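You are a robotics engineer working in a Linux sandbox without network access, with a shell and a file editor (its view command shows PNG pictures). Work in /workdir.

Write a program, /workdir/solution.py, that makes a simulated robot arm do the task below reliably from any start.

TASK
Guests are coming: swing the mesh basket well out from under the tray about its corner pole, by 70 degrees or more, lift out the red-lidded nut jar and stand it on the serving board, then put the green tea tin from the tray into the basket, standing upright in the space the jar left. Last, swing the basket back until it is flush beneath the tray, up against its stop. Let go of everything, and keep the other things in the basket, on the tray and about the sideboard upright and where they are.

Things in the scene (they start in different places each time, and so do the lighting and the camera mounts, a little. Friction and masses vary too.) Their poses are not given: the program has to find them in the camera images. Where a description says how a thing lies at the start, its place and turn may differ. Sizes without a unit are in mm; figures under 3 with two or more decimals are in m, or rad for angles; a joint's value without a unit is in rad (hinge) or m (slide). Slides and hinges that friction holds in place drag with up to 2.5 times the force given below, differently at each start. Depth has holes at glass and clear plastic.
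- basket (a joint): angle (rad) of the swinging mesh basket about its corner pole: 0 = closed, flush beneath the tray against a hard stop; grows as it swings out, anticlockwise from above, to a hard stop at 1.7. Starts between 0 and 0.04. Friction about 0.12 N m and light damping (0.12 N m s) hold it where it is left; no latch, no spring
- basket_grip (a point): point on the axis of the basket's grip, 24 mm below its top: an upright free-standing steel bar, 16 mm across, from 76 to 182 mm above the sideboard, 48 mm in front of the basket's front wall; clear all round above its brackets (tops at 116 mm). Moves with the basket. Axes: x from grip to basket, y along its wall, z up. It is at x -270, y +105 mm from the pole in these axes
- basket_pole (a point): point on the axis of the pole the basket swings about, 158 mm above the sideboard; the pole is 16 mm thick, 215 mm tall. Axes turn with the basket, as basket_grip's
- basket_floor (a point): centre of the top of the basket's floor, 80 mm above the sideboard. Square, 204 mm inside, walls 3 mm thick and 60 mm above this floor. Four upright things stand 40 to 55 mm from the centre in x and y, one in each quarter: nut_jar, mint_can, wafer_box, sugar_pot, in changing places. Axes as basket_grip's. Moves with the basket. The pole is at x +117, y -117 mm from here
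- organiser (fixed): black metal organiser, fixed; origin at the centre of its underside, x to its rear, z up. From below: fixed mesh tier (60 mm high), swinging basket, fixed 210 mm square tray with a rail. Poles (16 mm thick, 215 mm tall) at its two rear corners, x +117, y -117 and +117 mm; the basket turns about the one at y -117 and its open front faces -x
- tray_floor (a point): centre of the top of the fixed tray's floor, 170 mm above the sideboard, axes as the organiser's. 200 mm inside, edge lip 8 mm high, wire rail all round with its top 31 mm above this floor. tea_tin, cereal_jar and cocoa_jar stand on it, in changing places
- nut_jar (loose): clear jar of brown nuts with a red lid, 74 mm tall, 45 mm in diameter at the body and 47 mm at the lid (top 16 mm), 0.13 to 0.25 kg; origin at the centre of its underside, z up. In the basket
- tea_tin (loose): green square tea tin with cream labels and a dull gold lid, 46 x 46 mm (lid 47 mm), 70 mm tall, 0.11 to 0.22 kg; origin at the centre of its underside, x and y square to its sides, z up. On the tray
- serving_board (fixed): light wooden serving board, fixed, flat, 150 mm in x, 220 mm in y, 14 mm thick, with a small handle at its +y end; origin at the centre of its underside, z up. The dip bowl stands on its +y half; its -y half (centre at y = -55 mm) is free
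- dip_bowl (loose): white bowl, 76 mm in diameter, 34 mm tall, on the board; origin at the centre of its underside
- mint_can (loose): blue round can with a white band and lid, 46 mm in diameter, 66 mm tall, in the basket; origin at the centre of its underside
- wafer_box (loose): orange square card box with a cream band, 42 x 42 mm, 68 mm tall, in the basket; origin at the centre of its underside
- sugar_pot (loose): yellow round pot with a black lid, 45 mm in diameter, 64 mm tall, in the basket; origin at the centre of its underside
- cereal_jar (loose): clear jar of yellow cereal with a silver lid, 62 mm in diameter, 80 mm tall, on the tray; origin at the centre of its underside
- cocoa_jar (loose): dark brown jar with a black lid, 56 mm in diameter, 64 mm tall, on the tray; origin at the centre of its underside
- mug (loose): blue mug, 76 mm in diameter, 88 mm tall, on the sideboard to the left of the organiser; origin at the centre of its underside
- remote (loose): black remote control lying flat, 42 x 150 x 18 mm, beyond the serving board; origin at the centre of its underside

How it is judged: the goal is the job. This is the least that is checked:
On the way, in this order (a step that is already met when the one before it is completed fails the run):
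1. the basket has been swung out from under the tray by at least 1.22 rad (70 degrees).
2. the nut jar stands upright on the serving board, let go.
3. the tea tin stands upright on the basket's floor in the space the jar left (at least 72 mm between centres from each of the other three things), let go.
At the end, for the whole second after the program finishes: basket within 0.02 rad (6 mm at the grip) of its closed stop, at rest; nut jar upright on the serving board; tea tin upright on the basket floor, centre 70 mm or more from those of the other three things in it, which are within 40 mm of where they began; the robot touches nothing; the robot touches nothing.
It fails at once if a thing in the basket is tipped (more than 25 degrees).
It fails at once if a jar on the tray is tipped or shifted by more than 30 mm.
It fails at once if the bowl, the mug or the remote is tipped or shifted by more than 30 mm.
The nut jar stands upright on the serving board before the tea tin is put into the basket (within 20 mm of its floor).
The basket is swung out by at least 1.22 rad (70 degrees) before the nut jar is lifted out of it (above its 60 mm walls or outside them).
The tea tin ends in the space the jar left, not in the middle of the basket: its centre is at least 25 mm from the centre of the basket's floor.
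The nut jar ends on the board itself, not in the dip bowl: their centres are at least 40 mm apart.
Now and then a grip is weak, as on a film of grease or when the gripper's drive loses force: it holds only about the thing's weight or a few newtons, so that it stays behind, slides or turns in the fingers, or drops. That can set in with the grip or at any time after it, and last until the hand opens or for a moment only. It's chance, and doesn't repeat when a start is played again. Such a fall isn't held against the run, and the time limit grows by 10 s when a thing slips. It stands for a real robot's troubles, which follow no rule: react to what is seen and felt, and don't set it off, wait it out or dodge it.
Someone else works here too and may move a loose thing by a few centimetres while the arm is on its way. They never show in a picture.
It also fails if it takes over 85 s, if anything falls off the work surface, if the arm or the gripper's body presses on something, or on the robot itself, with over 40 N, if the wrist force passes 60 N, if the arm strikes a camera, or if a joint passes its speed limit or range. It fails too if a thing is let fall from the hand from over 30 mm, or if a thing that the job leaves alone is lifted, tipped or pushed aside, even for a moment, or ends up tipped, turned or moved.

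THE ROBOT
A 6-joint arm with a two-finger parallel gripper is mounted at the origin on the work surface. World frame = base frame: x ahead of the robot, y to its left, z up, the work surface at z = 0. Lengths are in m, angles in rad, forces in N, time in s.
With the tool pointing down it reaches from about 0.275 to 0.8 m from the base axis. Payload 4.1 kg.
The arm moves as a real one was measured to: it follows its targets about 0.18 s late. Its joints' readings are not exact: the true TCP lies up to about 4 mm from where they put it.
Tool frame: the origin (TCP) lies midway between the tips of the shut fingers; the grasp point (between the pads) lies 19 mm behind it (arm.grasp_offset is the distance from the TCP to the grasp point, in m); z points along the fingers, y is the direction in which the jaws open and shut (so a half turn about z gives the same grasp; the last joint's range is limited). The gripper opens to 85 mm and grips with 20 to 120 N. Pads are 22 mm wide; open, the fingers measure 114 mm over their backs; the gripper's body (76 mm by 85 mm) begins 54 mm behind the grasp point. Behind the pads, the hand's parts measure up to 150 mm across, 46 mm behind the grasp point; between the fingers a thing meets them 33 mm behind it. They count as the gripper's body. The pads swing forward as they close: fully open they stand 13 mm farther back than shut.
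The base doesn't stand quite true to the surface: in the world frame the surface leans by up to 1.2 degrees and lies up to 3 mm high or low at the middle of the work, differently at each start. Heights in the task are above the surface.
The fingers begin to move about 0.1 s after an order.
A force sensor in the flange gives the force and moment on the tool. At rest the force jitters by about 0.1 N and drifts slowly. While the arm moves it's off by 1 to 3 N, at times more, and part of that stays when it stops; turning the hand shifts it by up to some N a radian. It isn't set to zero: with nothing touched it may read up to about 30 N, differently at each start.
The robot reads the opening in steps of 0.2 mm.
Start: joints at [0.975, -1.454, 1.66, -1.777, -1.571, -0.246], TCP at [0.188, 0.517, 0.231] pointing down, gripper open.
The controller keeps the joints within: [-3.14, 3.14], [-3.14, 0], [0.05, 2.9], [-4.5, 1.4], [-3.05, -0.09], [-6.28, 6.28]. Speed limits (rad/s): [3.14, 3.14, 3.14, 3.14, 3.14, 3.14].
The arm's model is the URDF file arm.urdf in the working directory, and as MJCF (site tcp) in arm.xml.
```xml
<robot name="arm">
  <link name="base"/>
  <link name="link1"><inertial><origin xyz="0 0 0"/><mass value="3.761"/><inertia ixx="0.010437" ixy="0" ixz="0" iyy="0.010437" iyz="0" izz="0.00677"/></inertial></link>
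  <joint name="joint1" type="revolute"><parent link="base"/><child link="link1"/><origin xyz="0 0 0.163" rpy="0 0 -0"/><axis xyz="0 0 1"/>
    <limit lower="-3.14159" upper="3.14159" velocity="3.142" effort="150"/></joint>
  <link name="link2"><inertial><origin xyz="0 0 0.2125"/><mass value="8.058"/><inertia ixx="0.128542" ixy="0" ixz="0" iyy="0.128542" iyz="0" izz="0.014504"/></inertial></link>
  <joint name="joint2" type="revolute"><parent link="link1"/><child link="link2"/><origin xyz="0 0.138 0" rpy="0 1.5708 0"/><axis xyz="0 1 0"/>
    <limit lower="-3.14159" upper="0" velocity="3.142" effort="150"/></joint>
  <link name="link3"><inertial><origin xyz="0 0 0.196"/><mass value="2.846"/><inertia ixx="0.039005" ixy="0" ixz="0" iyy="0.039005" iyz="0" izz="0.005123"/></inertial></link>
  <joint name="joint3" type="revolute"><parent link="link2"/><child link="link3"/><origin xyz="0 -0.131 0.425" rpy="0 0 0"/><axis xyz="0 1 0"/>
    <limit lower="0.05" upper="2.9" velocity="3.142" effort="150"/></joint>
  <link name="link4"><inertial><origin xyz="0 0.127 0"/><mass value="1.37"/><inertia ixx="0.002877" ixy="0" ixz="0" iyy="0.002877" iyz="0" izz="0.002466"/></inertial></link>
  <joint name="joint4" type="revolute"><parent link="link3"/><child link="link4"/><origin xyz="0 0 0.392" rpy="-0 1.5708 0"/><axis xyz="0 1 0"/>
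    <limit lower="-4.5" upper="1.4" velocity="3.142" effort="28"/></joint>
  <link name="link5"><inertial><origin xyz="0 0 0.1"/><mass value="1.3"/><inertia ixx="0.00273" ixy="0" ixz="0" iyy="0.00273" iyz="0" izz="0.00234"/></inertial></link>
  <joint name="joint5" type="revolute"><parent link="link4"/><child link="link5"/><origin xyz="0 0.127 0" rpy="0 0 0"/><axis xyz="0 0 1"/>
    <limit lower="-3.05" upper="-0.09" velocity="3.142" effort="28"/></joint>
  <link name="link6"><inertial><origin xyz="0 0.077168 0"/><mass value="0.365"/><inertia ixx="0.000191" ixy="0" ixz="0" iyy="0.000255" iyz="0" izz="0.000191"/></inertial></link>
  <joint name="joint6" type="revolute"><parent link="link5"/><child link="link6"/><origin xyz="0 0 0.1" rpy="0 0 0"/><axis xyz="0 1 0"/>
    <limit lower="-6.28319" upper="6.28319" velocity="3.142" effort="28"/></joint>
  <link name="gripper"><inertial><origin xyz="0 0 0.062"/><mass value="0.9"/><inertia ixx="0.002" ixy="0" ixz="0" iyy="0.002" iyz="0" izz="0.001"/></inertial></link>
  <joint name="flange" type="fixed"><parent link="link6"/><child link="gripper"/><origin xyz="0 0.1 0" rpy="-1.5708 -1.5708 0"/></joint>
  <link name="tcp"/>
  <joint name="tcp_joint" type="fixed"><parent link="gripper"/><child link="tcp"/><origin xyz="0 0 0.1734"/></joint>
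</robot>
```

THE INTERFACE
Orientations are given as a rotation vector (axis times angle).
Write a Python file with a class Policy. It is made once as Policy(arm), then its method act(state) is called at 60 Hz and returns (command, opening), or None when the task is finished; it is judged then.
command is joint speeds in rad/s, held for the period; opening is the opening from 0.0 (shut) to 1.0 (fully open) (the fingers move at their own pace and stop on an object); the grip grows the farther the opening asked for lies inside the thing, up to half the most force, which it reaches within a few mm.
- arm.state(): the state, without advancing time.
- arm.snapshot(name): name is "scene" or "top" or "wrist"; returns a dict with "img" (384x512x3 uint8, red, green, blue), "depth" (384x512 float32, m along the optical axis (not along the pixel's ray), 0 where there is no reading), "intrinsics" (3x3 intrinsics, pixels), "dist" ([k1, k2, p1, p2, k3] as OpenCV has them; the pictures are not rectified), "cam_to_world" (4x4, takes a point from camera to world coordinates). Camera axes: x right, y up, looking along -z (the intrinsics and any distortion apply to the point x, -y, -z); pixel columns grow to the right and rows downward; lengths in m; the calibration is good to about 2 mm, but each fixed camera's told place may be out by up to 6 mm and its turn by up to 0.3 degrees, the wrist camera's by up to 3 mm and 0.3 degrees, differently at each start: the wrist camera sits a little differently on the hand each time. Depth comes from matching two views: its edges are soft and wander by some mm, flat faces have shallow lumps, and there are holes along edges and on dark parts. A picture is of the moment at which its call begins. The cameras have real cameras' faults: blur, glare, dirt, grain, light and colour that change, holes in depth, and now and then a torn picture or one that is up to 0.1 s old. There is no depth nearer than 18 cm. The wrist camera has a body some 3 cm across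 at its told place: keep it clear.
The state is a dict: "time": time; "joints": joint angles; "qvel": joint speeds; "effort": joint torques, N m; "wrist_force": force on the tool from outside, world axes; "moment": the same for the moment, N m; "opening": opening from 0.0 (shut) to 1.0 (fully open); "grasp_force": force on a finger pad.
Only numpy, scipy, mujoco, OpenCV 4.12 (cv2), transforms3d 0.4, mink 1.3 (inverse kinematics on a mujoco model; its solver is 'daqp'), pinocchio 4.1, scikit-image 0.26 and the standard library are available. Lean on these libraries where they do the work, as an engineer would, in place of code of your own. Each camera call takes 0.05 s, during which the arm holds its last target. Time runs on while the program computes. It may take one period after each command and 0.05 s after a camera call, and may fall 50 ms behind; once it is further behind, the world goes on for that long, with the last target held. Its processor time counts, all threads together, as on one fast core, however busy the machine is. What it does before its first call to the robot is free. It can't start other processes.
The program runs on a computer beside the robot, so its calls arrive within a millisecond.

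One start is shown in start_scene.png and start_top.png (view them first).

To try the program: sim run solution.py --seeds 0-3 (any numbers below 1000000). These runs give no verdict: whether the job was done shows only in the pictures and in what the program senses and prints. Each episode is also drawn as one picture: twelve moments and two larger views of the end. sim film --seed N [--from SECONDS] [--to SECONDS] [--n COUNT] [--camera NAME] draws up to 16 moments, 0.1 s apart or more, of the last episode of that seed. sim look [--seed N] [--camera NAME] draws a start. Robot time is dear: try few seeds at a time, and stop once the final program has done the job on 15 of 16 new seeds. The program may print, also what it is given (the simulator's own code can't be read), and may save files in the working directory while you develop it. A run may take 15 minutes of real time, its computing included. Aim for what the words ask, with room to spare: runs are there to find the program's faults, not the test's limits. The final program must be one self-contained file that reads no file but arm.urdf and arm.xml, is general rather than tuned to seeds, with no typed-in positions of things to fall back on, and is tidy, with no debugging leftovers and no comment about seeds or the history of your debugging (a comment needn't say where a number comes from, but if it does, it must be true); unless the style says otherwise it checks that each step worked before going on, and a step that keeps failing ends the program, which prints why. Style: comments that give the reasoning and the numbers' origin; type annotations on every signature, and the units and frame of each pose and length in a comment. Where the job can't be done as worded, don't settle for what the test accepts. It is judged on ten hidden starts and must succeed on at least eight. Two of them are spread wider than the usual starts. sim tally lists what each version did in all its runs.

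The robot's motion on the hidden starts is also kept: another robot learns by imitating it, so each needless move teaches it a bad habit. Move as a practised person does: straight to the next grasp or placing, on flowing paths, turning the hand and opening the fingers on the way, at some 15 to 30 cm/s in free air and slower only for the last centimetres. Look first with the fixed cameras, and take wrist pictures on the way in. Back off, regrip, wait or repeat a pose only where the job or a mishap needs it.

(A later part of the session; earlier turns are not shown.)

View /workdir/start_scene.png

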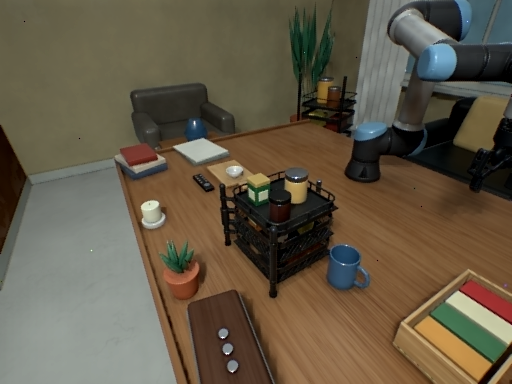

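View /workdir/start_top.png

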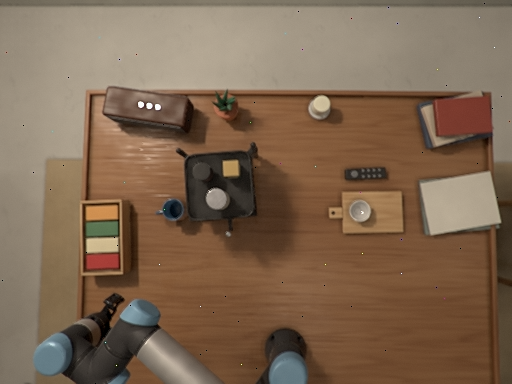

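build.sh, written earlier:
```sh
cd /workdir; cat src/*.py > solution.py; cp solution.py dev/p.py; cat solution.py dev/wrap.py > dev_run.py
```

```bash
cd /workdir; cat > src/bb_things.py <<'E'
@dataclass(frozen=True)
class Kind:
    """Something to be grasped from above."""
    name: str
    height: float  # m, of its top above what it stands on
    gap: float  # m between the pads on the way in
    square: bool = False


# 70 mm leaves 11 mm to each side of a lid and still keeps the fingers' backs off the basket's walls.
NUT_JAR, TEA_TIN = Kind("nut jar", 0.074, 0.070), Kind("tea tin", 0.070, 0.070, square=True)
GRIP = Kind("basket's grip", GRIP_TOP, 0.050)


@dataclass
class Top:
    """The flat top of an upright thing."""
    centre: Array  # (x, y, z), m
    yaw: float = 0.0  # rad, of the smallest rectangle around it
    sides: tuple[float, float] = (LID_WIDTH, LID_WIDTH)  # m, of that rectangle
    colour: Optional[Array] = None  # red, green, blue

    @property
    def whole(self) -> bool:
        """False if part of the lid was hidden, so that `centre` is only rough."""
        return min(self.sides) > LID_WIDTH - 0.005


def find_tops(view: View, mask: Array) -> list[Top]:
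    """The lid-sized flat tops among the pixels of `mask`."""
    if not mask.any():
        return []
    column, row, columns, rows = cv2.boundingRect(mask.astype(np.uint8))
    crop = np.s_[row:row + rows, column:column + columns]
    mask, points, colour = mask[crop], view.points[crop], view.colour[crop]
    pixel = view.pixel_size(float(np.median(points[mask][:, 2])))
    tops = []
    for part in regions(mask, int((0.025 / pixel) ** 2), trim=int(0.012 / pixel) | 1):
        level = np.percentile(points[part & mask][:, 2], 60)
        face = part & mask & (np.abs(points[..., 2] - level) < 0.002 + 1.5 * pixel)  # coarser pixels, coarser depth
        centre, sides, degrees = cv2.minAreaRect(points[face][:, :2].copy())
        if 0.02 < min(sides) and max(sides) < 0.075:
            tops.append(Top(np.r_[centre, level], np.radians(degrees), sides, np.median(colour[face], axis=0)))
    return tops


def likeness(top: Top, kind: Kind, floor: float) -> float:
    """How well a top in the top camera fits a `kind` standing at height `floor` (m).

    The nut jar's lid is the reddest (orange loses by its green), the tin's the only yellow one:
    they score about 0.5 and 0.3, the rest below 0. Glare can whiten either, so height and
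    size count too, 0.1 for each 4 mm that they are off.
    """
    red, green, blue = top.colour / (top.colour.max() + 1e-6)
    hue = (red - green) - abs(green - blue) if kind is NUT_JAR else min(red, green) - blue
    too_wide = max(min(top.sides) - LID_WIDTH, 0.0)
    return float(hue - 25 * (abs(top.centre[2] - floor - kind.height) + too_wide))


def find_level(view: View, around: Array, band: float) -> Optional[float]:
    """The height (m) of the flat surface near the point `around`, within `band` (m) of its z."""
    heights = view.height[view.near(around, 0.09) & (np.abs(view.height - around[2]) < band)]
    return float(np.median(heights)) if len(heights) > 500 else None


def find_close_up(view: View, kind: Kind, guess: Array) -> Optional[Top]:
    """The top of an upright `kind` in a wrist picture, near its expected place `guess` (x, y, z).

    Colour is no help here, as the lids often burn out to white. But depth is good to 1 mm, and
    each neighbour is at least 6 mm taller or shorter, measured from the floor in the same picture.
    """
    if kind is GRIP:
        bar = find_bar(view, guess, GRIP_TOP, 0.028)
        return None if bar is None else Top(bar)
    floor = find_level(view, guess - [0, 0, kind.height], 0.012)
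    if floor is None:
        return None
    level = floor + kind.height
    tops = [top for top in find_tops(view, view.near(guess, 0.09) & (np.abs(view.height - level) < 0.005))
            if abs(top.centre[2] - level) < 0.003 and max(top.sides) < LID_WIDTH + 0.007]
    return min(tops, key=lambda top: length(top.centre - guess), default=None)


def foot_row(view: View, beyond: float) -> int:
    """The last row of a wrist picture that sees past the held thing, to more than `beyond` (m) deep.

    The thing is too near to have depth and shows as a shadow, whose upper edge is its foot.
    If it slides down in the fingers, that edge climbs about one row for each 1.6 mm.
    """
    window = np.s_[120:260, 255:285]  # the rows and columns between the fingers
    depth = (view.points[window] - view.eye[:3, 3]) @ -view.eye[:3, 2]
    open_rows = np.flatnonzero((depth > beyond).mean(axis=1) > 0.4)
    return int(open_rows[-1]) if len(open_rows) else 0


def fence(centre: Array, yaw: float, half: float, top: float) -> Array:
    """A square wall as a row of thin posts (x, y, radius, top; m)."""
    side = np.c_[np.linspace(-half, half, 13)[1:], np.full(12, half)]
    outline = np.vstack([side @ turn(yaw + k * np.pi / 2).T for k in range(4)]) + centre
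    return np.c_[outline, np.full(48, 0.002), np.full(48, top)]


def within(points: Array, centre: Array, yaw: float, half: Sequence[float]) -> Array:
    """Which `points` (..., 2 or 3) lie over a rectangle with half sizes `half` (m), turned by `yaw`."""
    x, y = points[..., 0] - float(centre[0]), points[..., 1] - float(centre[1])
    cos, sin = direction(yaw).tolist()
    return (np.abs(cos * x + sin * y) < half[0]) & (np.abs(cos * y - sin * x) < half[1])


class Scene:
    """What is known about the things on the sideboard, all of it from the pictures."""

    # The middle of each quarter of the basket's floor, where its things stand (40 to 55 mm out).
    QUARTERS = 0.048 * np.array([[1, 1], [1, -1], [-1, 1], [-1, -1]])

    def __init__(self, view: View) -> None:
        self.first_view = view
        self.organiser, self.angle = find_organiser(view)  # angle: rad, of the basket
        self.first_angle = self.angle
        self.board, self.bowl = find_board(view)
        self.things: dict[Kind, Top] = {}  # the jar and the tin, while their places are known
        self.tray_jars: list[Top] = []
        self.basket_things: list[Array] = []  # (x, y) from the basket floor's centre, basket axes
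        self.space = np.zeros(2)  # the nut jar's quarter, likewise
        self.see_tray(view)
        if TEA_TIN not in self.things:
            raise Failure("there is no tea tin on the tray")

    def in_basket(self, local: Array) -> Array:
        """(x, y, z) of the point of the basket's floor at `local` from its centre, in basket axes."""
        return np.r_[self.organiser.on_basket(FLOOR_FROM_POLE + local, self.angle), BASKET_FLOOR]

    def over_basket(self, points: Array, half: float) -> Array:
        return within(points, self.in_basket(np.zeros(2)), self.organiser.yaw + self.angle, (half, half))

    def over_tray(self, points: Array, half: float) -> Array:
        return within(points, self.organiser.centre, self.organiser.yaw, (half, half))

    def over_board(self, points: Array, margin: float) -> Array:
        return within(points, self.board.centre, self.board.yaw, BOARD_HALF - margin)

    def ground(self, points: Array) -> Array:
        """The height (m) of what a thing would stand on at each of `points`."""
        return np.select([self.over_tray(points, TRAY_HALF), self.over_basket(points, TRAY_HALF), self.over_board(points, 0.0)],
                         [TRAY_FLOOR, BASKET_FLOOR, BOARD_TOP], 0.0)

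    def standing(self, top: Top, kind: Kind) -> Top:
        """`top` at the height the description gives, which is truer than the top camera's soft depth."""
        return replace(top, centre=np.r_[top.centre[:2], self.ground(top.centre) + kind.height])

    def see_tray(self, view: View) -> None:
        """Find the tin and the two jars; a picture that shows fewer things than before is ignored."""
        tops = find_tops(view, self.over_tray(view.points, 0.1) & (view.height > TRAY_RAIL + 0.017) & (view.height < 0.27))
        if len(tops) > len(self.tray_jars):
            tin = max(tops, key=lambda top: likeness(top, TEA_TIN, TRAY_FLOOR))
            self.tray_jars = [top for top in tops if top is not tin]
            self.things[TEA_TIN] = self.standing(tin, TEA_TIN)

    def see_basket(self, view: View) -> None:
        """Find the nut jar and its three neighbours in the open basket, one to each quarter."""
        tops = find_tops(view, self.over_basket(view.points, 0.094) & (view.height > 0.125) & (view.height < 0.17))
        if len(tops) < 3:
            raise Mishap(Stage.OPEN, "the things in the basket are not in the top picture")
        places = np.array([self.in_basket(quarter) for quarter in self.QUARTERS])
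        quarters, matches = linear_sum_assignment([[length(top.centre - place) for top in tops] for place in places])
        scores = np.full(4, 0.1)  # a lid lost in a hole of the depth beats one that is plainly not red
        for quarter, match in zip(quarters, matches):
            places[quarter], scores[quarter] = tops[match].centre, likeness(tops[match], NUT_JAR, BASKET_FLOOR)
        jar = int(np.argmax(scores))
        local = (places - self.in_basket(np.zeros(2)))[:, :2] @ turn(self.organiser.yaw + self.angle)
        self.basket_things, self.space = list(np.delete(local, jar, axis=0)), self.QUARTERS[jar]
        self.things[NUT_JAR] = self.standing(Top(places[jar]), NUT_JAR)

    def destination(self, kind: Kind) -> Array:
        """(x, y, z) of the place on the board or the basket's floor where `kind` is to stand."""
        if kind is NUT_JAR:
            return np.r_[self.board.centre + turn(self.board.yaw) @ [0.0, -0.055], BOARD_TOP]
        return self.in_basket(self.space)

    def is_delivered(self, kind: Kind) -> bool:
        """Whether `kind` stands well enough at its destination to be left alone."""
        place = self.things[kind].centre
        if kind is NUT_JAR:
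            return bool(self.over_board(place, 0.03)) and length(place[:2] - self.bowl) > BOWL_RADIUS + 0.03
        room = min(length((place - self.in_basket(thing))[:2]) for thing in self.basket_things)
        return length((place - self.destination(kind))[:2]) < 0.02 and room > 0.08

    def is_gone(self, view: View, kind: Kind) -> bool:
        """Whether the top camera sees right through the place where the lid of `kind` should be."""
        lid = self.things[kind].centre
        heights = view.height[view.towards(lid, 0.014)]
        return bool(np.mean(heights < lid[2] - 0.015) > 0.6)

    def find_stray(self, view: View, kind: Kind) -> Optional[Top]:
        """A dropped `kind` standing anywhere in the top picture: new, of its height, and no known thing."""
        rise = view.height - self.ground(view.points)
        mask = (np.abs(rise - kind.height) < 0.018) & ~(np.abs(view.height - self.first_view.height) < 0.012)
        if kind is TEA_TIN:  # it may stand where it began
            mask |= (np.abs(rise - kind.height) < 0.018) & self.over_tray(view.points, 0.1)
        known = self.round_posts()
        tops = [top for top in find_tops(view, mask)
                if (np.linalg.norm(known[:, :2] - top.centre[:2], axis=1) > 0.025).all()
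                and likeness(top, kind, self.ground(top.centre)) > -0.05]
        best = max(tops, key=lambda top: likeness(top, kind, self.ground(top.centre)), default=None)
        return None if best is None else self.standing(best, kind)

    def round_posts(self) -> Array:
        """Poles, grip and loose things as posts (x, y, radius, top; m), each as big as the biggest of its sort."""
        organiser = self.organiser
        posts = [np.r_[organiser.centre + turn(organiser.yaw) @ (POLE_IN_ORGANISER * [1, side]), 0.010, POLE_TOP]
                 for side in (1, -1)]
        posts.append(np.r_[organiser.on_basket(GRIP_FROM_POLE, self.angle), BAR_WIDTH / 2, GRIP_TOP])
        posts.append(np.r_[self.bowl, BOWL_RADIUS, BOWL_TOP])
        posts += [np.r_[jar.centre[:2], 0.031, jar.centre[2]] for jar in self.tray_jars]
        posts += [np.r_[self.in_basket(thing)[:2], 0.028, BASKET_FLOOR + 0.068] for thing in self.basket_things]
        posts += [np.r_[top.centre[:2], 0.028, top.centre[2]] for top in self.things.values()]
        return np.array(posts)

    def posts(self, without: Optional[Array] = None) -> Array:
        """All that the hand must keep clear of, as posts, but for a thing at (x, y) `without`."""
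        posts, organiser = self.round_posts(), self.organiser
        if without is not None:
            posts = posts[np.linalg.norm(posts[:, :2] - without[:2], axis=1) > 0.02]
        return np.vstack([posts, fence(organiser.centre, organiser.yaw, TRAY_HALF, TRAY_RAIL),
                          fence(self.in_basket(np.zeros(2))[:2], organiser.yaw + self.angle, BASKET_HALF + 0.002, BASKET_RIM)])


E
python - <<'E'
p='/workdir/src/a_head.py';s=open(p).read()
s=s.replace("from typing","from enum import IntEnum\nfrom typing").replace("import least_squares","import least_squares, linear_sum_assignment")
s=s.replace('''def turn(angle''','''class Stage(IntEnum):
    OPEN = 0
    JAR = 1
    TIN = 2
    SHUT = 3


class Mishap(Exception):
    """A check failed, and the job has to be taken up again from `stage`."""

    def __init__(self, stage: Stage, what: str) -> None:
        super().__init__(what)
        self.stage = stage


def turn(angle''',1)
s=s.replace('''GRIP_RADIUS = float(np.linalg.norm(GRIP_FROM_POLE))  # of the arc that the grip runs on
''','')
open(p,'w').write(s)
p='/workdir/src/b_see.py';s=open(p).read()
s=s.replace('''        return (self.points[..., 0] - xy[0]) ** 2 + (self.points[..., 1] - xy[1]) ** 2 < radius ** 2
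''','''        return (self.points[..., 0] - float(xy[0])) ** 2 + (self.points[..., 1] - float(xy[1])) ** 2 < radius ** 2

    def towards(self, point: Array, radius: float) -> Array:
        """Mask of the pixels whose rays pass within `radius` (m) of `point`, whatever they meet."""
        x, y, z = ((point - self.eye[:3, 3]) @ self.eye[:3, :3]).tolist()
        return (self.rays[..., 0] * z + x) ** 2 + (self.rays[..., 1] * z + y) ** 2 < radius ** 2

    def pixel_size(self, height: float) -> float:
        """The width (m) that a pixel covers at `height`, for a camera that looks about straight down."""
        return float((self.eye[2, 3] - height) * np.ptp(self.rays[..., 0][len(self.rays) // 2]) / self.rays.shape[1])
''')
s=s.replace('''    offsets, angles = points[:, :2] - organiser.pole, np.arange(0.0, 1.71, 0.02)
    scores = [votes[(np.abs(offsets @ turn(organiser.yaw + angle) - FLOOR_FROM_POLE) < TRAY_HALF).all(axis=1)].sum()
              for angle in angles]
''','''    angles = np.arange(0.0, 1.71, 0.02)
    scores = [votes[within(points, organiser.on_basket(FLOOR_FROM_POLE, angle), organiser.yaw + angle, (TRAY_HALF,) * 2)].sum()
              for angle in angles]
''')
s=s.replace("rim = rim[(np.abs((rim[:, :2] - board.centre) @ turn(board.yaw)) < BOARD_HALF + 0.005).all(axis=1)]","rim = rim[within(rim, board.centre, board.yaw, BOARD_HALF + 0.005)]")
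open(p,'w').write(s)
# move within() to the helpers
p='/workdir/src/bb_things.py';s=open(p).read()
a=s.index('def within');b=s.index('class Scene');w=s[a:b];open(p,'w').write(s[:a]+s[b:])
open('/workdir/src/a_head.py','a').write(w)
E
cat > src/c_move.py <<'E'
# ---------------------------------------------------------------- moving

CRUISE, LIFT, SWING, DESCENT = 0.28, 0.20, 0.20, 0.11  # m/s
# The arm is stiff and late: a touch at CREEP peaks near 15 N before it stops, and in proportion when faster.
FEEL, CREEP = 0.035, 0.012  # m/s
ACCELERATION = 0.9  # m/s^2, about a tenth of gravity, so nothing slides or tips in the swinging basket
# Path length counts 0.14 m for a radian of the hand's turn, which holds it to 2 rad/s at CRUISE.
POSE_SCALE = np.array([1.0, 1.0, 1.0, 0.14, 0.14])
GRASP_DEPTH = 0.038  # m from a thing's top down to the TCP; the palm, 52 mm above the TCP, stays 14 mm clear


@dataclass
class Route:
    """A densely sampled path of hand poses with the fastest speed at each."""
    poses: Array  # n x 5
    along: Array  # n, m of path from the start
    speeds: Array  # n, m/s

    @classmethod
    def through(cls, poses: Array, limits: Array) -> Route:
        """Through `poses`, within `limits` (m/s), and braking in time for bends and for the end."""
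        keep = np.r_[True, np.linalg.norm(np.diff(poses * POSE_SCALE, axis=0), axis=1) > 1e-7]
        poses, speeds = poses[keep], limits[keep]
        strides = np.diff(poses * POSE_SCALE, axis=0)
        gaps = np.linalg.norm(strides, axis=1)
        bend = np.linalg.norm(np.diff(strides / gaps[:, None], axis=0), axis=1) * 2 / (gaps[1:] + gaps[:-1])  # 1/m
        speeds[1:-1] = np.minimum(speeds[1:-1], np.sqrt(2 * ACCELERATION / (bend + 1e-9)))
        speeds[-1] = 0.0
        along = np.r_[0.0, np.cumsum(gaps)]
        run_up = 2 * ACCELERATION * along
        squares = np.minimum.accumulate((speeds ** 2 + run_up)[::-1])[::-1] - run_up
        return cls(poses, along, np.sqrt(np.maximum(squares, 0.0)))

    def at(self, along: float) -> Array:
        return np.array([np.interp(along, self.along, column) for column in self.poses.T])


def at_height(pose: Array, z: float) -> Array:
    return np.r_[pose[:2], z, pose[3:]]


def arch(first: Array, last: Array, rising: bool) -> Array:
    """Poses of one curve from `first`, leaving upwards if `rising`, to `last`, arriving downwards."""
    span = length((last - first) * POSE_SCALE)
    rise = min(0.035, span / 3)  # m that a bend's corner stands above its end
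    corners = at_height(first, first[2] + rise * rising), at_height(last, last[2] + rise)
    cut = min(0.5, 0.12 / max(span, 1e-6))  # each bend takes up to 12 cm of the way across
    inner = corners[0] + cut * (corners[1] - corners[0]), corners[1] + cut * (corners[0] - corners[1])
    t = np.linspace(0, 1, 21)[:, None]
    bends = [(1 - t) ** 2 * a + 2 * t * (1 - t) * b + t ** 2 * c
             for a, b, c in ((first, corners[0], inner[0]), (inner[1], corners[1], last))]
    return np.vstack([bends[0], np.linspace(*inner, 2 + int(span * (1 - 2 * cut) / 0.01)), bends[1]])


def hand_boxes(gap: float, hang: float = 0.0) -> Array:
    """The hand as boxes open to the top, with pads `gap` apart and a thing hanging `hang` below the TCP (m).

    Rows: centre along the heading, half sizes along the heading and the jaws, underside above the TCP (m).
    Pads, widest part and body are as described, with two steps between the first two; then the camera.
    """
    back = gap / 2 + 0.0145
    boxes = [(0, 0.011, back, 0.002), (0, 0.014, back + 0.008, 0.029), (0, 0.018, back + 0.016, 0.044),
             (0, 0.020, 0.075, 0.059), (0, 0.038, 0.043, 0.073), (0.052, 0.052, 0.030, 0.122)]
    if hang:
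        boxes.append((0, LID_WIDTH / 2, LID_WIDTH / 2, -hang))
    return np.array(boxes)


def clearance(poses: Array, boxes: Array, posts: Array) -> Array:
    """For each of `poses` (hand upright), the least distance (m) from the hand to `posts` (x, y, radius, top)."""
    x, y = (posts[:, i] - poses[:, i, None] for i in (0, 1))
    cos, sin = np.cos(poses[:, 3, None]), np.sin(poses[:, 3, None])
    forward = np.abs((cos * x + sin * y)[..., None] - boxes[:, 0]) - boxes[:, 1]
    across = np.abs(cos * y - sin * x)[..., None] - boxes[:, 2]
    beside = np.sqrt(np.maximum(forward, 0) ** 2 + np.maximum(across, 0) ** 2) - posts[:, 2, None]
    above = (poses[:, 2, None] - posts[:, 3])[..., None] + boxes[:, 3]
    return np.where(above > 0, np.sqrt(np.maximum(beside, 0) ** 2 + above ** 2), beside).min(axis=(1, 2))


def plan(start: Array, goal: Array, lift: float, drop: float, boxes: Array, posts: Array, unsure: float = 0.0) -> Route:
    """Straight up from `start` by `lift` or more, over all `posts`, and straight down by `drop` or more (m).

    If the route ends in a touch, `unsure` (m) is the stretch above `goal` where that may come.
    """
    leave, enter = start[2] + lift, goal[2] + drop
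    if length((goal - start)[:2]) < 0.003 and abs(goal[3] - start[3]) < 0.03 and start[2] > enter - 0.005:
        up, over = start[None], start[None]  # already above the goal
    else:
        for _ in range(60):  # raise whichever end the tightest place is nearer to
            over = arch(at_height(start, leave), at_height(goal, enter), leave > start[2])
            # 20 mm to spare in mid-flight, where the late arm cuts corners; 10 mm at the ends.
            order = np.arange(0, len(over), 2)
            wanted = np.minimum(0.010 + 0.001 * np.minimum(order, order[::-1]), 0.020)
            spare = clearance(over[order], boxes, posts) - wanted
            if spare.min() >= 0:
                break
            share = np.clip(2 * np.argmin(spare) / len(spare) - 0.5, 0, 1)
            leave, enter = leave + 0.008 * (1 - share), enter + 0.008 * share
        up = np.linspace(start, over[0], 15)
    down = np.linspace(over[-1], goal, 120)
    height = down[:, 2] - goal[2]
    speeds = np.select([height < min(unsure, 0.011), height < unsure, height < drop], [CREEP, FEEL, DESCENT], CRUISE)
    return Route.through(np.vstack([up, over, down]), np.r_[np.full(len(up), LIFT), np.full(len(over), CRUISE), speeds])


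class Robot:
    """Follows routes in the table frame, and takes pictures on the way without a jolt."""

    def __init__(self, arm: Any) -> None:
        model = mujoco.MjModel.from_xml_path("arm.xml")
        self.reading, self.solution = mink.Configuration(model), mink.Configuration(model)
        self.task = mink.FrameTask("tcp", "site", position_cost=1.0, orientation_cost=0.3)
        self.arm = arm
        self.rays: dict[str, Array] = {}
        self.table = np.eye(4)  # table to world
        self.top_table = np.eye(4)  # the same as the top camera has it, off by that camera's error
        self.forces: deque[Array] = deque(maxlen=24)  # N, table axes, the last 0.4 s
        self.sense(arm.state())
        self.target = np.array(self.state["joints"], float)  # rad, the sum of all speeds commanded
        self.solution.update(self.target)
        self.slack = np.zeros(6)  # rad between the target and the solution; fades in the first move
        self.gap = STROKE  # m, the opening asked for
        self.pose = np.zeros(5)  # the hand pose asked for
        self.owed = 0.0  # s of motion to make up after a picture
        self.halt()

    def adopt(self, table: Array) -> None:
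        """Take `table` (4 x 4, table to world) as the frame to work in, while the hand stands still."""
        self.table = self.top_table = table
        self.halt()
        self.slack = self.target - self.solve(self.pose, 5)

    def rebase(self, offset: Array) -> None:
        """Move the table frame's origin by `offset` (x, y, z; m) without moving the hand."""
        self.table = self.table.copy()
        self.table[:3, 3] += self.table[:3, :3] @ offset
        self.pose[:3] -= offset
        self.nudge(-offset)

    def sense(self, state: dict) -> None:
        self.state = state
        self.forces.append(self.table[:3, :3].T @ state["wrist_force"])

    @property
    def width(self) -> float:
        """m between the pads."""
        return self.state["opening"] * STROKE

    @property
    def squeeze(self) -> float:
        """N on a pad."""
        return self.state["grasp_force"]

    def force(self, periods: int) -> Array:
        """The mean wrist force (N, table axes, not zeroed) over the last `periods`."""
        return np.mean(list(self.forces)[-periods:], axis=0)

    def jolt(self) -> Array:
        """How the force has changed (N) against some 0.3 s ago, which cancels the sensor's offset and drift."""
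        return self.force(2) - np.mean(list(self.forces)[:14], axis=0)

    def actual(self) -> Array:
        """The hand pose that the joints read (its pitch as asked for)."""
        self.reading.update(np.array(self.state["joints"], float))
        tool = np.linalg.inv(self.table) @ self.reading.get_transform_frame_to_world("tcp", "site").as_matrix()
        heading = self.pose[3] + wrap(bearing(tool[:, 1]) + np.pi / 2 - self.pose[3])
        return np.r_[tool[:3, 3], heading, self.pose[4]]

    def solve(self, pose: Array, rounds: int) -> Array:
        """Joint angles (rad) for a hand pose, iterating from the last solution."""
        tool = np.eye(4)
        tool[:3, :3] = Rotation.from_euler("ZYX", [pose[3], pose[4], np.pi]).as_matrix()
        tool[:3, 3] = pose[:3]
        self.task.set_target(mink.SE3.from_matrix(self.table @ tool))
        for _ in range(rounds):
            self.solution.integrate_inplace(mink.solve_ik(self.solution, [self.task], 1.0, "daqp", 1e-6), 1.0)
        return self.solution.q.copy()

    def can_turn_to(self, position: Array, heading: float) -> bool:
        """Whether the last joint stays 0.2 rad inside its range for an upright hand there."""
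        first_joint = bearing(position) - np.arcsin(0.134 / length(position[:2]))  # the URDF's sideways offsets, summed
        return abs(first_joint - heading) < 2 * np.pi - 0.2

    def go(self, route: Route) -> None:
        """Set out along `route`, which begins at the pose asked for now."""
        self.route, self.along, self.speed = route, 0.0, 0.0
        # A correction to the route's poses: the one wanted, the part made so far, and its rate.
        self.aim, self.shift, self.shift_rate = np.zeros(5), np.zeros(5), np.zeros(5)

    def coast(self) -> None:
        """Give up the route; the hand runs out to the pose asked for last."""
        self.go(Route(self.pose[None], np.zeros(1), np.zeros(1)))

    def halt(self) -> None:
        """Stop where the hand is now, taking back the lead that the target has on it."""
        self.pose = self.actual()
        self.coast()

    def nudge(self, offset: Array) -> None:
        """Shift the route by a small `offset` (x, y, z; m) at once."""
        self.aim[:3] += offset
        self.shift[:3] += offset

    @property
    def left(self) -> float:
        """m of the route still to go."""
        return float(self.route.along[-1] - self.along)

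    def step(self, extra: float = 0.0) -> Steps:
        """One control period, covering `extra` seconds of motion more."""
        span, self.owed = PERIOD + extra + self.owed, 0.0
        for dt in np.full(3, span / 3):
            allowed = np.sqrt(np.interp(self.along, self.route.along, self.route.speeds ** 2))
            self.speed = min(float(allowed), self.speed + ACCELERATION * dt)
            self.along = min(self.along + self.speed * dt, self.route.along[-1])
            self.shift_rate += (144 * (self.aim - self.shift) - 24 * self.shift_rate) * dt  # critically damped, 12 rad/s
            self.shift += self.shift_rate * dt
        self.pose = self.route.at(self.along) + self.shift
        self.slack *= 0.95
        speeds = (self.solve(self.pose, 2) + self.slack - self.target) / PERIOD
        speeds /= max(1.0, np.abs(speeds).max() / 3.0)  # under the 3.14 rad/s limit; the rest follows next period
        self.target += speeds * PERIOD
        yield speeds, self.gap / STROKE

    def run(self, left: float = 0.0, stop: Optional[Callable[[], bool]] = None) -> Steps:
        """Follow the route until `left` (m) of it remains. Returns True if `stop` ended it sooner."""
        while self.left > max(left, 0.0) + 1e-4:
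            yield from self.step()
            if stop is not None and stop():
                return True
        return False

    def wait(self, seconds: float, stop: Optional[Callable[[], bool]] = None) -> Steps:
        """Carry on for `seconds`. Returns True if `stop` ended it sooner."""
        for _ in range(round(seconds / PERIOD)):
            yield from self.step()
            if stop is not None and stop():
                return True
        return False

    def view_of(self, camera: str, shot: dict) -> View:
        if camera not in self.rays:
            self.rays[camera] = pixel_rays(shot)
        return make_view(shot, self.rays[camera], self.top_table if camera == "top" else self.table)

    def look(self, camera: str) -> Steps:
        """Return a View. The target stands still during the call, so it leads before and catches up after."""
        yield from self.step(SHUTTER / 2)
        self.owed = SHUTTER / 2
        return self.view_of(camera, self.arm.snapshot(camera))

    def long_shot(self) -> dict:
        """A cleaner snapshot from the top camera, for when the hand stands still."""
        return merge_shots([self.arm.snapshot("top") for _ in range(3)])


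E
cat > src/d_job.py <<'E'
# ---------------------------------------------------------------- the job

OPEN_ANGLE = 1.58  # rad: well past the 1.22 asked for, the whole basket clear of the tray, short of the stop at 1.7
TIN_RELEASE_GAP = 0.062  # m; opening no wider keeps the fingers off the basket's walls
OVERRUN = 0.008  # m that a placing route goes on below where the touch is expected
SLIDE = 0.032  # m that a thing can slide down the pads and still be held
SLIDE_ROWS = 10  # rows that `foot_row` must climb to mean a slide; it wanders by 5 in a firm grip
ATTEMPTS = 5  # at each stage
STAGE_OF = {NUT_JAR: Stage.JAR, TEA_TIN: Stage.TIN}


class Job:
    """The four stages, each checked, with the way back from what can go wrong in them."""

    def __init__(self, arm: Any) -> None:
        self.robot = Robot(arm)
        self.registered = False  # whether the wrist camera has corrected the top camera's error yet

    def run(self) -> Steps:
        robot = self.robot
        shot = robot.long_shot()
        robot.adopt(fit_table(robot.view_of("top", shot)))
        self.scene = Scene(robot.view_of("top", shot))

        stages = (self.open_basket, self.serve_jar, self.stow_tin, self.shut_basket)
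        stage, mishaps = 0, [0] * len(stages)
        while stage < len(stages):
            try:
                yield from stages[stage]()
                stage += 1
            except Mishap as mishap:
                stage = mishap.stage
                mishaps[stage] += 1
                if mishaps[stage] == ATTEMPTS:
                    raise Failure(f"stage {stage.name} failed {ATTEMPTS} times, last because {mishap}") from mishap
                print(f"{robot.state['time']:.1f} s: {mishap}; trying again.")
                robot.coast()
                yield from self.let_go(max(robot.gap, TIN_RELEASE_GAP))
                if stage in (Stage.OPEN, Stage.SHUT):
                    self.see_basket_angle((yield from robot.look("top")))
        print(f"Done after {robot.state['time']:.1f} s.")

    # ---- the stages

    def open_basket(self) -> Steps:
        robot, scene = self.robot, self.scene
        if scene.angle < OPEN_ANGLE - 0.1:
            yield from self.swing(Stage.OPEN)
            yield from robot.wait(0.08)  # with the fingers' own delay, the late arm has arrived when they part
            yield from self.let_go(NUT_JAR.gap)
        view = yield from robot.look("top")
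        self.see_basket_angle(view)
        if scene.angle < OPEN_ANGLE - 0.1:
            raise Mishap(Stage.OPEN, f"the basket is out by only {scene.angle:.2f} rad")
        scene.see_basket(view)

    def serve_jar(self) -> Steps:
        yield from self.deliver(NUT_JAR)
        self.scene.see_tray((yield from self.robot.look("top")))  # someone may have moved the tin since

    def stow_tin(self) -> Steps:
        yield from self.deliver(TEA_TIN)

    def shut_basket(self) -> Steps:
        robot, scene = self.robot, self.scene
        stopped = yield from self.swing(Stage.SHUT)
        # The stop can't lie farther out than the basket began; 0.02 rad allows for the cameras.
        if not stopped or scene.angle > scene.first_angle + 0.02:
            raise Mishap(Stage.SHUT, f"the basket did not come up against its stop (at {scene.angle:.3f} rad)")
        yield from self.let_go(GRIP.gap)
        robot.go(Route.through(np.linspace(robot.pose, robot.pose + [0, 0, 0.08, 0, 0], 40), np.full(40, LIFT)))
        yield from robot.run()
        yield from robot.wait(0.1)
        grip = find_close_up((yield from robot.look("wrist")), GRIP, robot.pose[:3])
        if grip is None or scene.organiser.angle_of(grip.centre) > scene.angle + 0.018:
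            raise Mishap(Stage.SHUT, "the basket did not stay at its stop")

    # ---- reaching and grasping

    def choose_heading(self, position: Array, headings: Array, boxes: Array) -> Array:
        """The upright hand pose at `position` (x, y, z) with the best of `headings` (rad, or whole turns off).

        Room counts up to 16 mm. A radian of turning costs 4 mm, and a radian away from the heading
        that the hand will need for the open basket's grip 3 mm, so that it doesn't turn to and fro.
        """
        robot, scene = self.robot, self.scene
        now, last = robot.pose[3], scene.organiser.yaw + OPEN_ANGLE + np.pi
        options = np.array([heading for heading in np.r_[wrap(headings - now), wrap(headings - now) - 2 * np.pi] + now
                            if robot.can_turn_to(position, heading) and abs(heading - now) < 4.0])
        poses = np.c_[np.tile(position, (len(options), 1)), options, np.zeros(len(options))]
        room = clearance(poses, boxes, scene.posts(without=position))
        return poses[np.argmax(np.minimum(room, 0.016) - 0.004 * np.abs(options - now) - 0.003 * np.abs(options - last))]

    def grasp_pose(self, kind: Kind, top: Top) -> Array:
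        position, organiser = top.centre - [0, 0, GRASP_DEPTH], self.scene.organiser
        if kind is GRIP:  # jaws along the basket's wall and the camera outside: nothing overhangs the tray
            return np.r_[position, organiser.yaw + organiser.angle_of(position) + np.pi, 0.0]
        self.scene.things[kind] = top
        headings = top.yaw + np.arange(4) * np.pi / 2 if kind.square else np.radians(np.arange(0, 360, 5))
        return self.choose_heading(position, headings, hand_boxes(kind.gap))

    def reach(self, stage: Stage, kind: Kind, top: Top) -> Steps:
        """Bring the open fingers around `top`, steering by two wrist pictures on the way in.

        Returns where the top really is (x, y, z), or None if it can't be found there.
        """
        robot = self.robot
        for attempt in range(4):
            goal = self.grasp_pose(kind, top)
            hover = 0.03 + 0.02 * max(attempt - 1, 0)  # m above the top; from higher up the camera sees more
            boxes = hand_boxes(max(robot.gap, kind.gap))
            robot.go(plan(robot.pose, goal, 0.0, GRASP_DEPTH + hover, boxes, self.scene.posts()))
            yield from robot.run(max(robot.left - 0.06, GRASP_DEPTH + hover + 0.04))  # clear of the last thing
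            robot.gap = kind.gap

            rises, sure = [0.0], False
            # The arm is some 2 cm behind its target, so the second picture is the last that has depth.
            for above in (hover + 0.008, 0.018):
                yield from robot.run(GRASP_DEPTH + above)
                expected = top.centre + robot.aim[:3]
                seen = find_close_up((yield from robot.look("wrist")), kind, expected)
                if seen is None:
                    continue
                # A correction must be made before the fingertips come level with the top.
                if length((seen.centre - expected)[:2]) > (0.018 if above > 0.02 else 0.010):
                    top, sure = replace(seen, centre=np.r_[seen.centre[:2], top.centre[2]]), False
                    break
                if seen.whole:
                    rises.append(seen.centre[2] - top.centre[2])  # the median sheds a stale picture's height
                    robot.aim[:3] = np.r_[(seen.centre - top.centre)[:2], np.median(rises)]
                    robot.aim[3] = wrap(seen.yaw - goal[3], np.pi / 2) if kind.square else 0.0
                    sure = True
            if sure:
                if (yield from robot.run(stop=lambda: robot.jolt()[2] > 7.0)):
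                    robot.halt()
                    raise Mishap(stage, f"the fingers met something on the way down to the {kind.name}")
                return top.centre + robot.aim[:3]
            if len(rises) == 1 and seen is None and attempt >= 1:
                break
        robot.coast()
        return None

    def close_on(self, gap: float, squeeze: float, check: Optional[Kind]) -> Steps:
        """Close to `gap` (m) until the pads press with `squeeze` (N).

        Meanwhile the arm is out of the top camera's way, which shows whether `check` stands where it was put.
        """
        robot, scene = self.robot, self.scene
        robot.gap = gap
        if check is not None:
            yield from robot.wait(0.1)
            if scene.is_gone((yield from robot.look("top")), check):
                del scene.things[check]
                raise Mishap(STAGE_OF[check], f"the {check.name} does not stand where it was put")
        yield from robot.wait(0.7, lambda: robot.squeeze > squeeze)

    def let_go(self, gap: float) -> Steps:
        """Open to `gap` (m), and return as soon as the pads are off the thing."""
        robot = self.robot
        clear = min(robot.width + 0.008, gap - 0.002)
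        robot.gap = gap
        yield from robot.wait(0.6, lambda: robot.width > clear)

    # ---- the basket

    def see_basket_angle(self, view: View) -> None:
        """The hand knows the angle better, unless the top camera plainly says that the grip got away."""
        seen = find_basket_angle(view, self.scene.organiser)
        if abs(seen - self.scene.angle) > 0.07:
            self.scene.angle = seen

    def swing(self, stage: Stage) -> Steps:
        """Take the grip and lead it round the pole, out or shut. Returns True if it ran into something."""
        robot, scene, organiser = self.robot, self.scene, self.scene.organiser
        expected = np.r_[organiser.on_basket(GRIP_FROM_POLE, scene.angle), GRIP_TOP]
        found = yield from self.reach(stage, GRIP, Top(expected))
        if found is None:
            raise Mishap(stage, "the basket's grip is not where it was seen")
        if not self.registered:  # the top camera's error is much the same for the whole scene
            robot.rebase(found - expected)
            self.registered = True
        unloaded = robot.force(8)
        # 1 mm inside the bar presses with about 20 N: ample for the hinge's drag, which is 1 N out here.
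        still_open = stage is Stage.SHUT and scene.angle > OPEN_ANGLE - 0.1
        yield from self.close_on(BAR_WIDTH - 0.001, 2.0, TEA_TIN if still_open else None)
        if robot.squeeze < 0.5 or robot.width > BAR_WIDTH + 0.006:
            raise Mishap(stage, "the fingers did not close on the basket's grip")

        # Shutting aims past the stop, and creeps from 4 mm before the farthest out that it can be.
        start, slow_from = organiser.angle_of(robot.pose), min(scene.first_angle, 0.025) + 0.014
        end, sense = (OPEN_ANGLE, 1) if stage is Stage.OPEN else (min(start, 0.0) - 0.04, -1)
        turns = np.linspace(0.0, end - start, 400)
        poses = np.array([np.r_[organiser.pole + turn(angle) @ (robot.pose[:2] - organiser.pole),
                                robot.pose[2], robot.pose[3] + angle, 0.0] for angle in turns])
        robot.go(Route.through(poses, np.where((sense < 0) & (start + turns < slow_from), CREEP, SWING)))

        def give_and_feel() -> bool:
            """Yield to the hinge outwards and upwards, and tell whether something resists the swing."""
            outward = np.r_[direction(bearing(robot.pose[:2] - organiser.pole)), 0.0]
            for axis in (outward, np.array([0.0, 0.0, 1.0])):
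                load = (robot.force(2) - unloaded) @ axis
                # The first 3 N may be the sensor's own. 0.25 mm/s per N settles an arm of some 15 N/mm in 0.3 s.
                robot.nudge(axis * (load - np.clip(load, -3.0, 3.0)) * 0.00025 * PERIOD)
            creeping = sense < 0 and organiser.angle_of(robot.actual()) < slow_from + 0.01
            return -sense * robot.jolt() @ np.cross([0, 0, 1], outward) > (6.0 if creeping else 15.0)

        stopped = yield from robot.run(stop=give_and_feel)
        if stopped:
            robot.halt()
        scene.angle = organiser.angle_of(robot.pose)
        return stopped

    # ---- the jar and the tin

    def deliver(self, kind: Kind) -> Steps:
        """Pick `kind` up from wherever it stands and stand it at its destination."""
        robot, scene, stage = self.robot, self.scene, STAGE_OF[kind]
        if kind not in scene.things:
            yield from self.search(kind)
        if scene.is_delivered(kind):
            return
        found = yield from self.reach(stage, kind, scene.things[kind])
        if found is None:
            del scene.things[kind]
            raise Mishap(stage, f"the {kind.name} is not where it was seen")
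        scene.things[kind] = Top(found, robot.pose[3])
        yield from self.close_on(LID_WIDTH - 0.010, 25.0, NUT_JAR if kind is TEA_TIN else None)
        if abs(robot.width - LID_WIDTH) > 0.005:
            raise Mishap(stage, f"the fingers closed to {robot.width * 1000:.0f} mm at the {kind.name}")
        if robot.squeeze < 25.0:
            raise Mishap(stage, f"the grip on the {kind.name} is weak")
        yield from self.carry(kind, scene.destination(kind), NUT_JAR.gap if kind is NUT_JAR else TIN_RELEASE_GAP)

    def carry(self, kind: Kind, spot: Array, release_gap: float) -> Steps:
        """Carry the thing just grasped to `spot` (x, y, z of the surface there) and stand it down."""
        robot, scene, stage = self.robot, self.scene, STAGE_OF[kind]
        foot = foot_row((yield from robot.look("wrist")), 0.0)
        origin, start = scene.things.pop(kind), robot.pose
        hang = kind.height - GRASP_DEPTH  # m from the TCP down to the thing's underside
        goal = self.choose_heading(spot + [0, 0, hang], np.radians(np.arange(0, 360, 5)), hand_boxes(release_gap, hang))

        def set_out(to: Array, slid: float, lift: float) -> None:
            """Head for the hand pose `to`, with a thing that may hang lower by `slid` (m)."""
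            robot.go(plan(robot.pose, to - [0, 0, OVERRUN, 0, 0], lift, OVERRUN + 0.03 + slid,
                          hand_boxes(LID_WIDTH, hang + slid), scene.posts(), OVERRUN + max(slid, 0.016)))

        def dropped() -> bool:
            return robot.width < LID_WIDTH - 0.006

        def weak() -> bool:
            return robot.squeeze < 30.0  # a firm grip reads 60 N

        def touched() -> bool:
            return robot.jolt()[2] > (3.0 if robot.speed < FEEL + 0.001 else 6.0)

        # One picture just after lift-off and one on the way down; a slide ends where the thing is safest.
        set_out(goal, 0.0, 0.03)
        slipping = False
        for left in (robot.left - 0.06, 0.09):
            slipping = yield from robot.run(left, weak)
            if not slipping:
                view = yield from robot.look("wrist")
                slipping = foot_row(view, 0.215) < foot - SLIDE_ROWS  # the thing itself is nearer than 0.215 m
            if slipping:
                break
        else:
            robot.aim[2] = (find_level(view, spot, 0.007) or spot[2]) - spot[2]
            yield from robot.run(stop=lambda: weak() or touched())
            slipping = weak()
        going_back = slipping and length((robot.actual() - start)[:2]) < 0.02
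        if slipping and not dropped():
            print(f"{robot.state['time']:.1f} s: the {kind.name} is slipping; setting it down.")
            if going_back or length((robot.actual() - goal)[:2]) < 0.003:
                robot.halt()
            set_out(start if going_back else goal, SLIDE, 0.0)
            yield from robot.run(stop=lambda: dropped() or (robot.left < OVERRUN + SLIDE + 0.02 and touched()))

        if dropped():
            robot.coast()
            if going_back:
                scene.things[kind] = origin
            raise Mishap(stage, f"the {kind.name} slipped out of the fingers")
        if robot.left < 0.001 and not slipping:
            print(f"{robot.state['time']:.1f} s: no touch felt under the {kind.name}.")
        robot.halt()
        yield from self.let_go(release_gap)
        scene.things[kind] = origin if going_back else Top(spot + [0, 0, kind.height], goal[3])
        if going_back:
            raise Mishap(stage, f"the {kind.name} had to be put back")

    def search(self, kind: Kind) -> Steps:
        """Find a dropped thing with the top camera, swinging the arm aside if it hides the place."""
        robot, scene = self.robot, self.scene
        lost_at = robot.pose.copy()
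        yield from robot.wait(0.4)  # for it to come to rest
        for aside in (0.0, 0.55, -0.55):  # rad about the base
            if aside:
                goal = np.r_[turn(aside) @ lost_at[:2], 0.3, lost_at[3] + aside, 0.0]
                robot.go(plan(robot.pose, goal, 0.03, 0.0, hand_boxes(robot.gap), scene.posts()))
                yield from robot.run()
                yield from robot.wait(0.2)
            top = scene.find_stray(robot.view_of("top", robot.long_shot()), kind)
            if top is not None:
                scene.things[kind] = top
                return
        raise Failure(f"the {kind.name} is nowhere to be seen standing upright")


class Policy:
    def __init__(self, arm: Any) -> None:
        self.job = Job(arm)
        self.steps = self.job.run()

    def act(self, state: dict) -> Optional[Command]:
        self.job.robot.sense(state)
        try:
            return next(self.steps, None)
        except Failure as failure:
            print(f"Stopped: {failure}.")
            return None
E
cat >> dev/wrap.py <<'E'

_fc=find_close_up
def find_close_up(view,kind,guess):
    t=_fc(view,kind,guess)
    _N.append('%s:%s'%(kind.name[:3],None if t is None else '%s%s'%(np.round((t.centre-guess)*1000).astype(int).tolist(),'' if t.whole else '!')))
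    return t
_N=[]
_ch=Job.choose_heading
def _c(s,pos,hs,b):
    p=_ch(s,pos,hs,b);_N.append('h%d/%.0fmm'%(np.degrees(p[3]),1000*clearance(p[None],b,s.scene.posts(without=pos))[0]));return p
Job.choose_heading=_c
_fr=foot_row
def foot_row(v,b):
    r=_fr(v,b);_N.append('f%d'%r);return r
_sw=Job.swing
def _s(s,st):
    r=yield from _sw(s,st);_N.append('|swung %s %.3f (first %.3f)|'%(r,s.scene.angle,s.scene.first_angle));return r
Job.swing=_s
_lg=Job.let_go
def _l(s,g):
    _N.append('rel z%.1f'%(s.robot.pose[2]*1000));yield from _lg(s,g)
Job.let_go=_l
_a=Policy.act
def _act(s,st):
    c=_a(s,st)
    if c is None: print(' '.join(_N))
    return c
Policy.act=_act
E
export LC_ALL=C; bash build.sh;  sim run dev_run.py --seeds 5-8
```

```text
seed 5: ran (25.11 s, 0.11 s of it while the program computed)
  peaks (forces smoothed over 0.04 s; joint_speed as a share of its limit): {'wrist_N': 19.24, 'joint_speed': 0.52}
  printed:
    Done after 23.8 s.
    LOG /workdir/data/run_8347577605.pkl
    bas:[-4, 3, 4] bas:[-1, -1, 2] |swung False 1.579 (first 0.003)| rel z144.5 h275/5mm nut:[2, -5, 1] nut:[0, 0, 0] f54 h275/46mm f53 f53 rel z52.6 h275/11mm tea:[3, -3, 1] tea:[0, 0, 1] f61 h310/7mm f57 f57 rel z113.7 bas:[-2, -1, 1] bas:[0, 0, 1] |swung True 0.008 (first 0.003)| rel z144.4 bas:[1, 1, -42]
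seed 6: ran (27.14 s, 0.14 s of it while the program computed)
  peaks (forces smoothed over 0.04 s; joint_speed as a share of its limit): {'wrist_N': 14.32, 'joint_speed': 0.51}
  printed:
    10.0 s: the nut jar is slipping; setting it down.
    Done after 25.8 s.
    LOG /workdir/data/run_8353675708.pkl
    bas:[-1, 3, 6] bas:[0, -1, 3] |swung False 1.576 (first 0.035)| rel z144.1 h270/7mm nut:[1, -1, 1] nut:[0, 0, 0] f53 h270/16mm f53 rel z51.4 h180/25mm tea:[3, 3, 1] tea:[1, 0, 1] f61 h225/7mm f57 f57 rel z113.9 bas:[-3, 0, 1] bas:[0, 0, 0] |swung True 0.001 (first 0.035)| rel z144.7 bas:[1, 1, -42]
seed 7: ran (25.24 s, 0.12 s of it while the program computed)
  peaks (forces smoothed over 0.04 s; joint_speed as a share of its limit): {'wrist_N': 13.67, 'joint_speed': 0.48}
  printed:
    Done after 23.9 s.
    LOG /workdir/data/run_8346578555.pkl
    bas:[-2, 4, 4] bas:[0, -1, 2] |swung False 1.575 (first 0.007)| rel z144.4 h265/5mm nut:[2, -4, 0] nut:[0, -1, 0] f58 h220/-1mm f51 f51 rel z51.7 h260/2mm tea:[1, -2, 1] tea:[1, 0, 0] f61 h305/7mm f56 f57 rel z113.5 bas:[0, -1, 1] bas:[-1, 0, 0] |swung True -0.004 (first 0.007)| rel z144.4 bas:[0, 0, -42]
seed 8: ran (33.12 s, 0.16 s of it while the program computed)
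  peaks (forces smoothed over 0.04 s; joint_speed as a share of its limit): {'wrist_N': 14.69, 'joint_speed': 0.51}
  printed:
    16.1 s: the tea tin is slipping; setting it down.
    16.6 s: the tea tin slipped out of the fingers; trying again.
    18.2 s: the tea tin is slipping; setting it down.
    20.3 s: the tea tin had to be put back; trying again.
    Done after 31.8 s.
    LOG /workdir/data/run_8369759062.pkl
    bas:[0, 5, 2] bas:[0, -1, 1] |swung False 1.583 (first 0.034)| rel z144.3 h275/5mm nut:[2, 3, 1] nut:[1, 0, 1] f54 h275/43mm f53 f54 rel z50.7 h271/2mm tea:[0, 3, 1] tea:[0, 0, 1] f62 h320/8mm rel z269.2 h271/2mm tea:[0, 1, 0] tea:[0, 0, 0] f61 h320/8mm f0 rel z204.5 rel z204.5 h272/1mm tea:None tea:[0, 0, 0] f61 h320/8mm f56 f57 rel z114.5 bas:[2, 2, 1] bas:[0, 0, 1] |swung True -0.001 (first 0.034)| rel z144.5 bas:[0, 0, -42]
seed 5 drawn, picture: /workdir/pics/film_16_5.png
seed 6 drawn, picture: /workdir/pics/film_16_6.png
seed 7 drawn, picture: /workdir/pics/film_16_7.png
seed 8 drawn, picture: /workdir/pics/film_16_8.png
4 run
```

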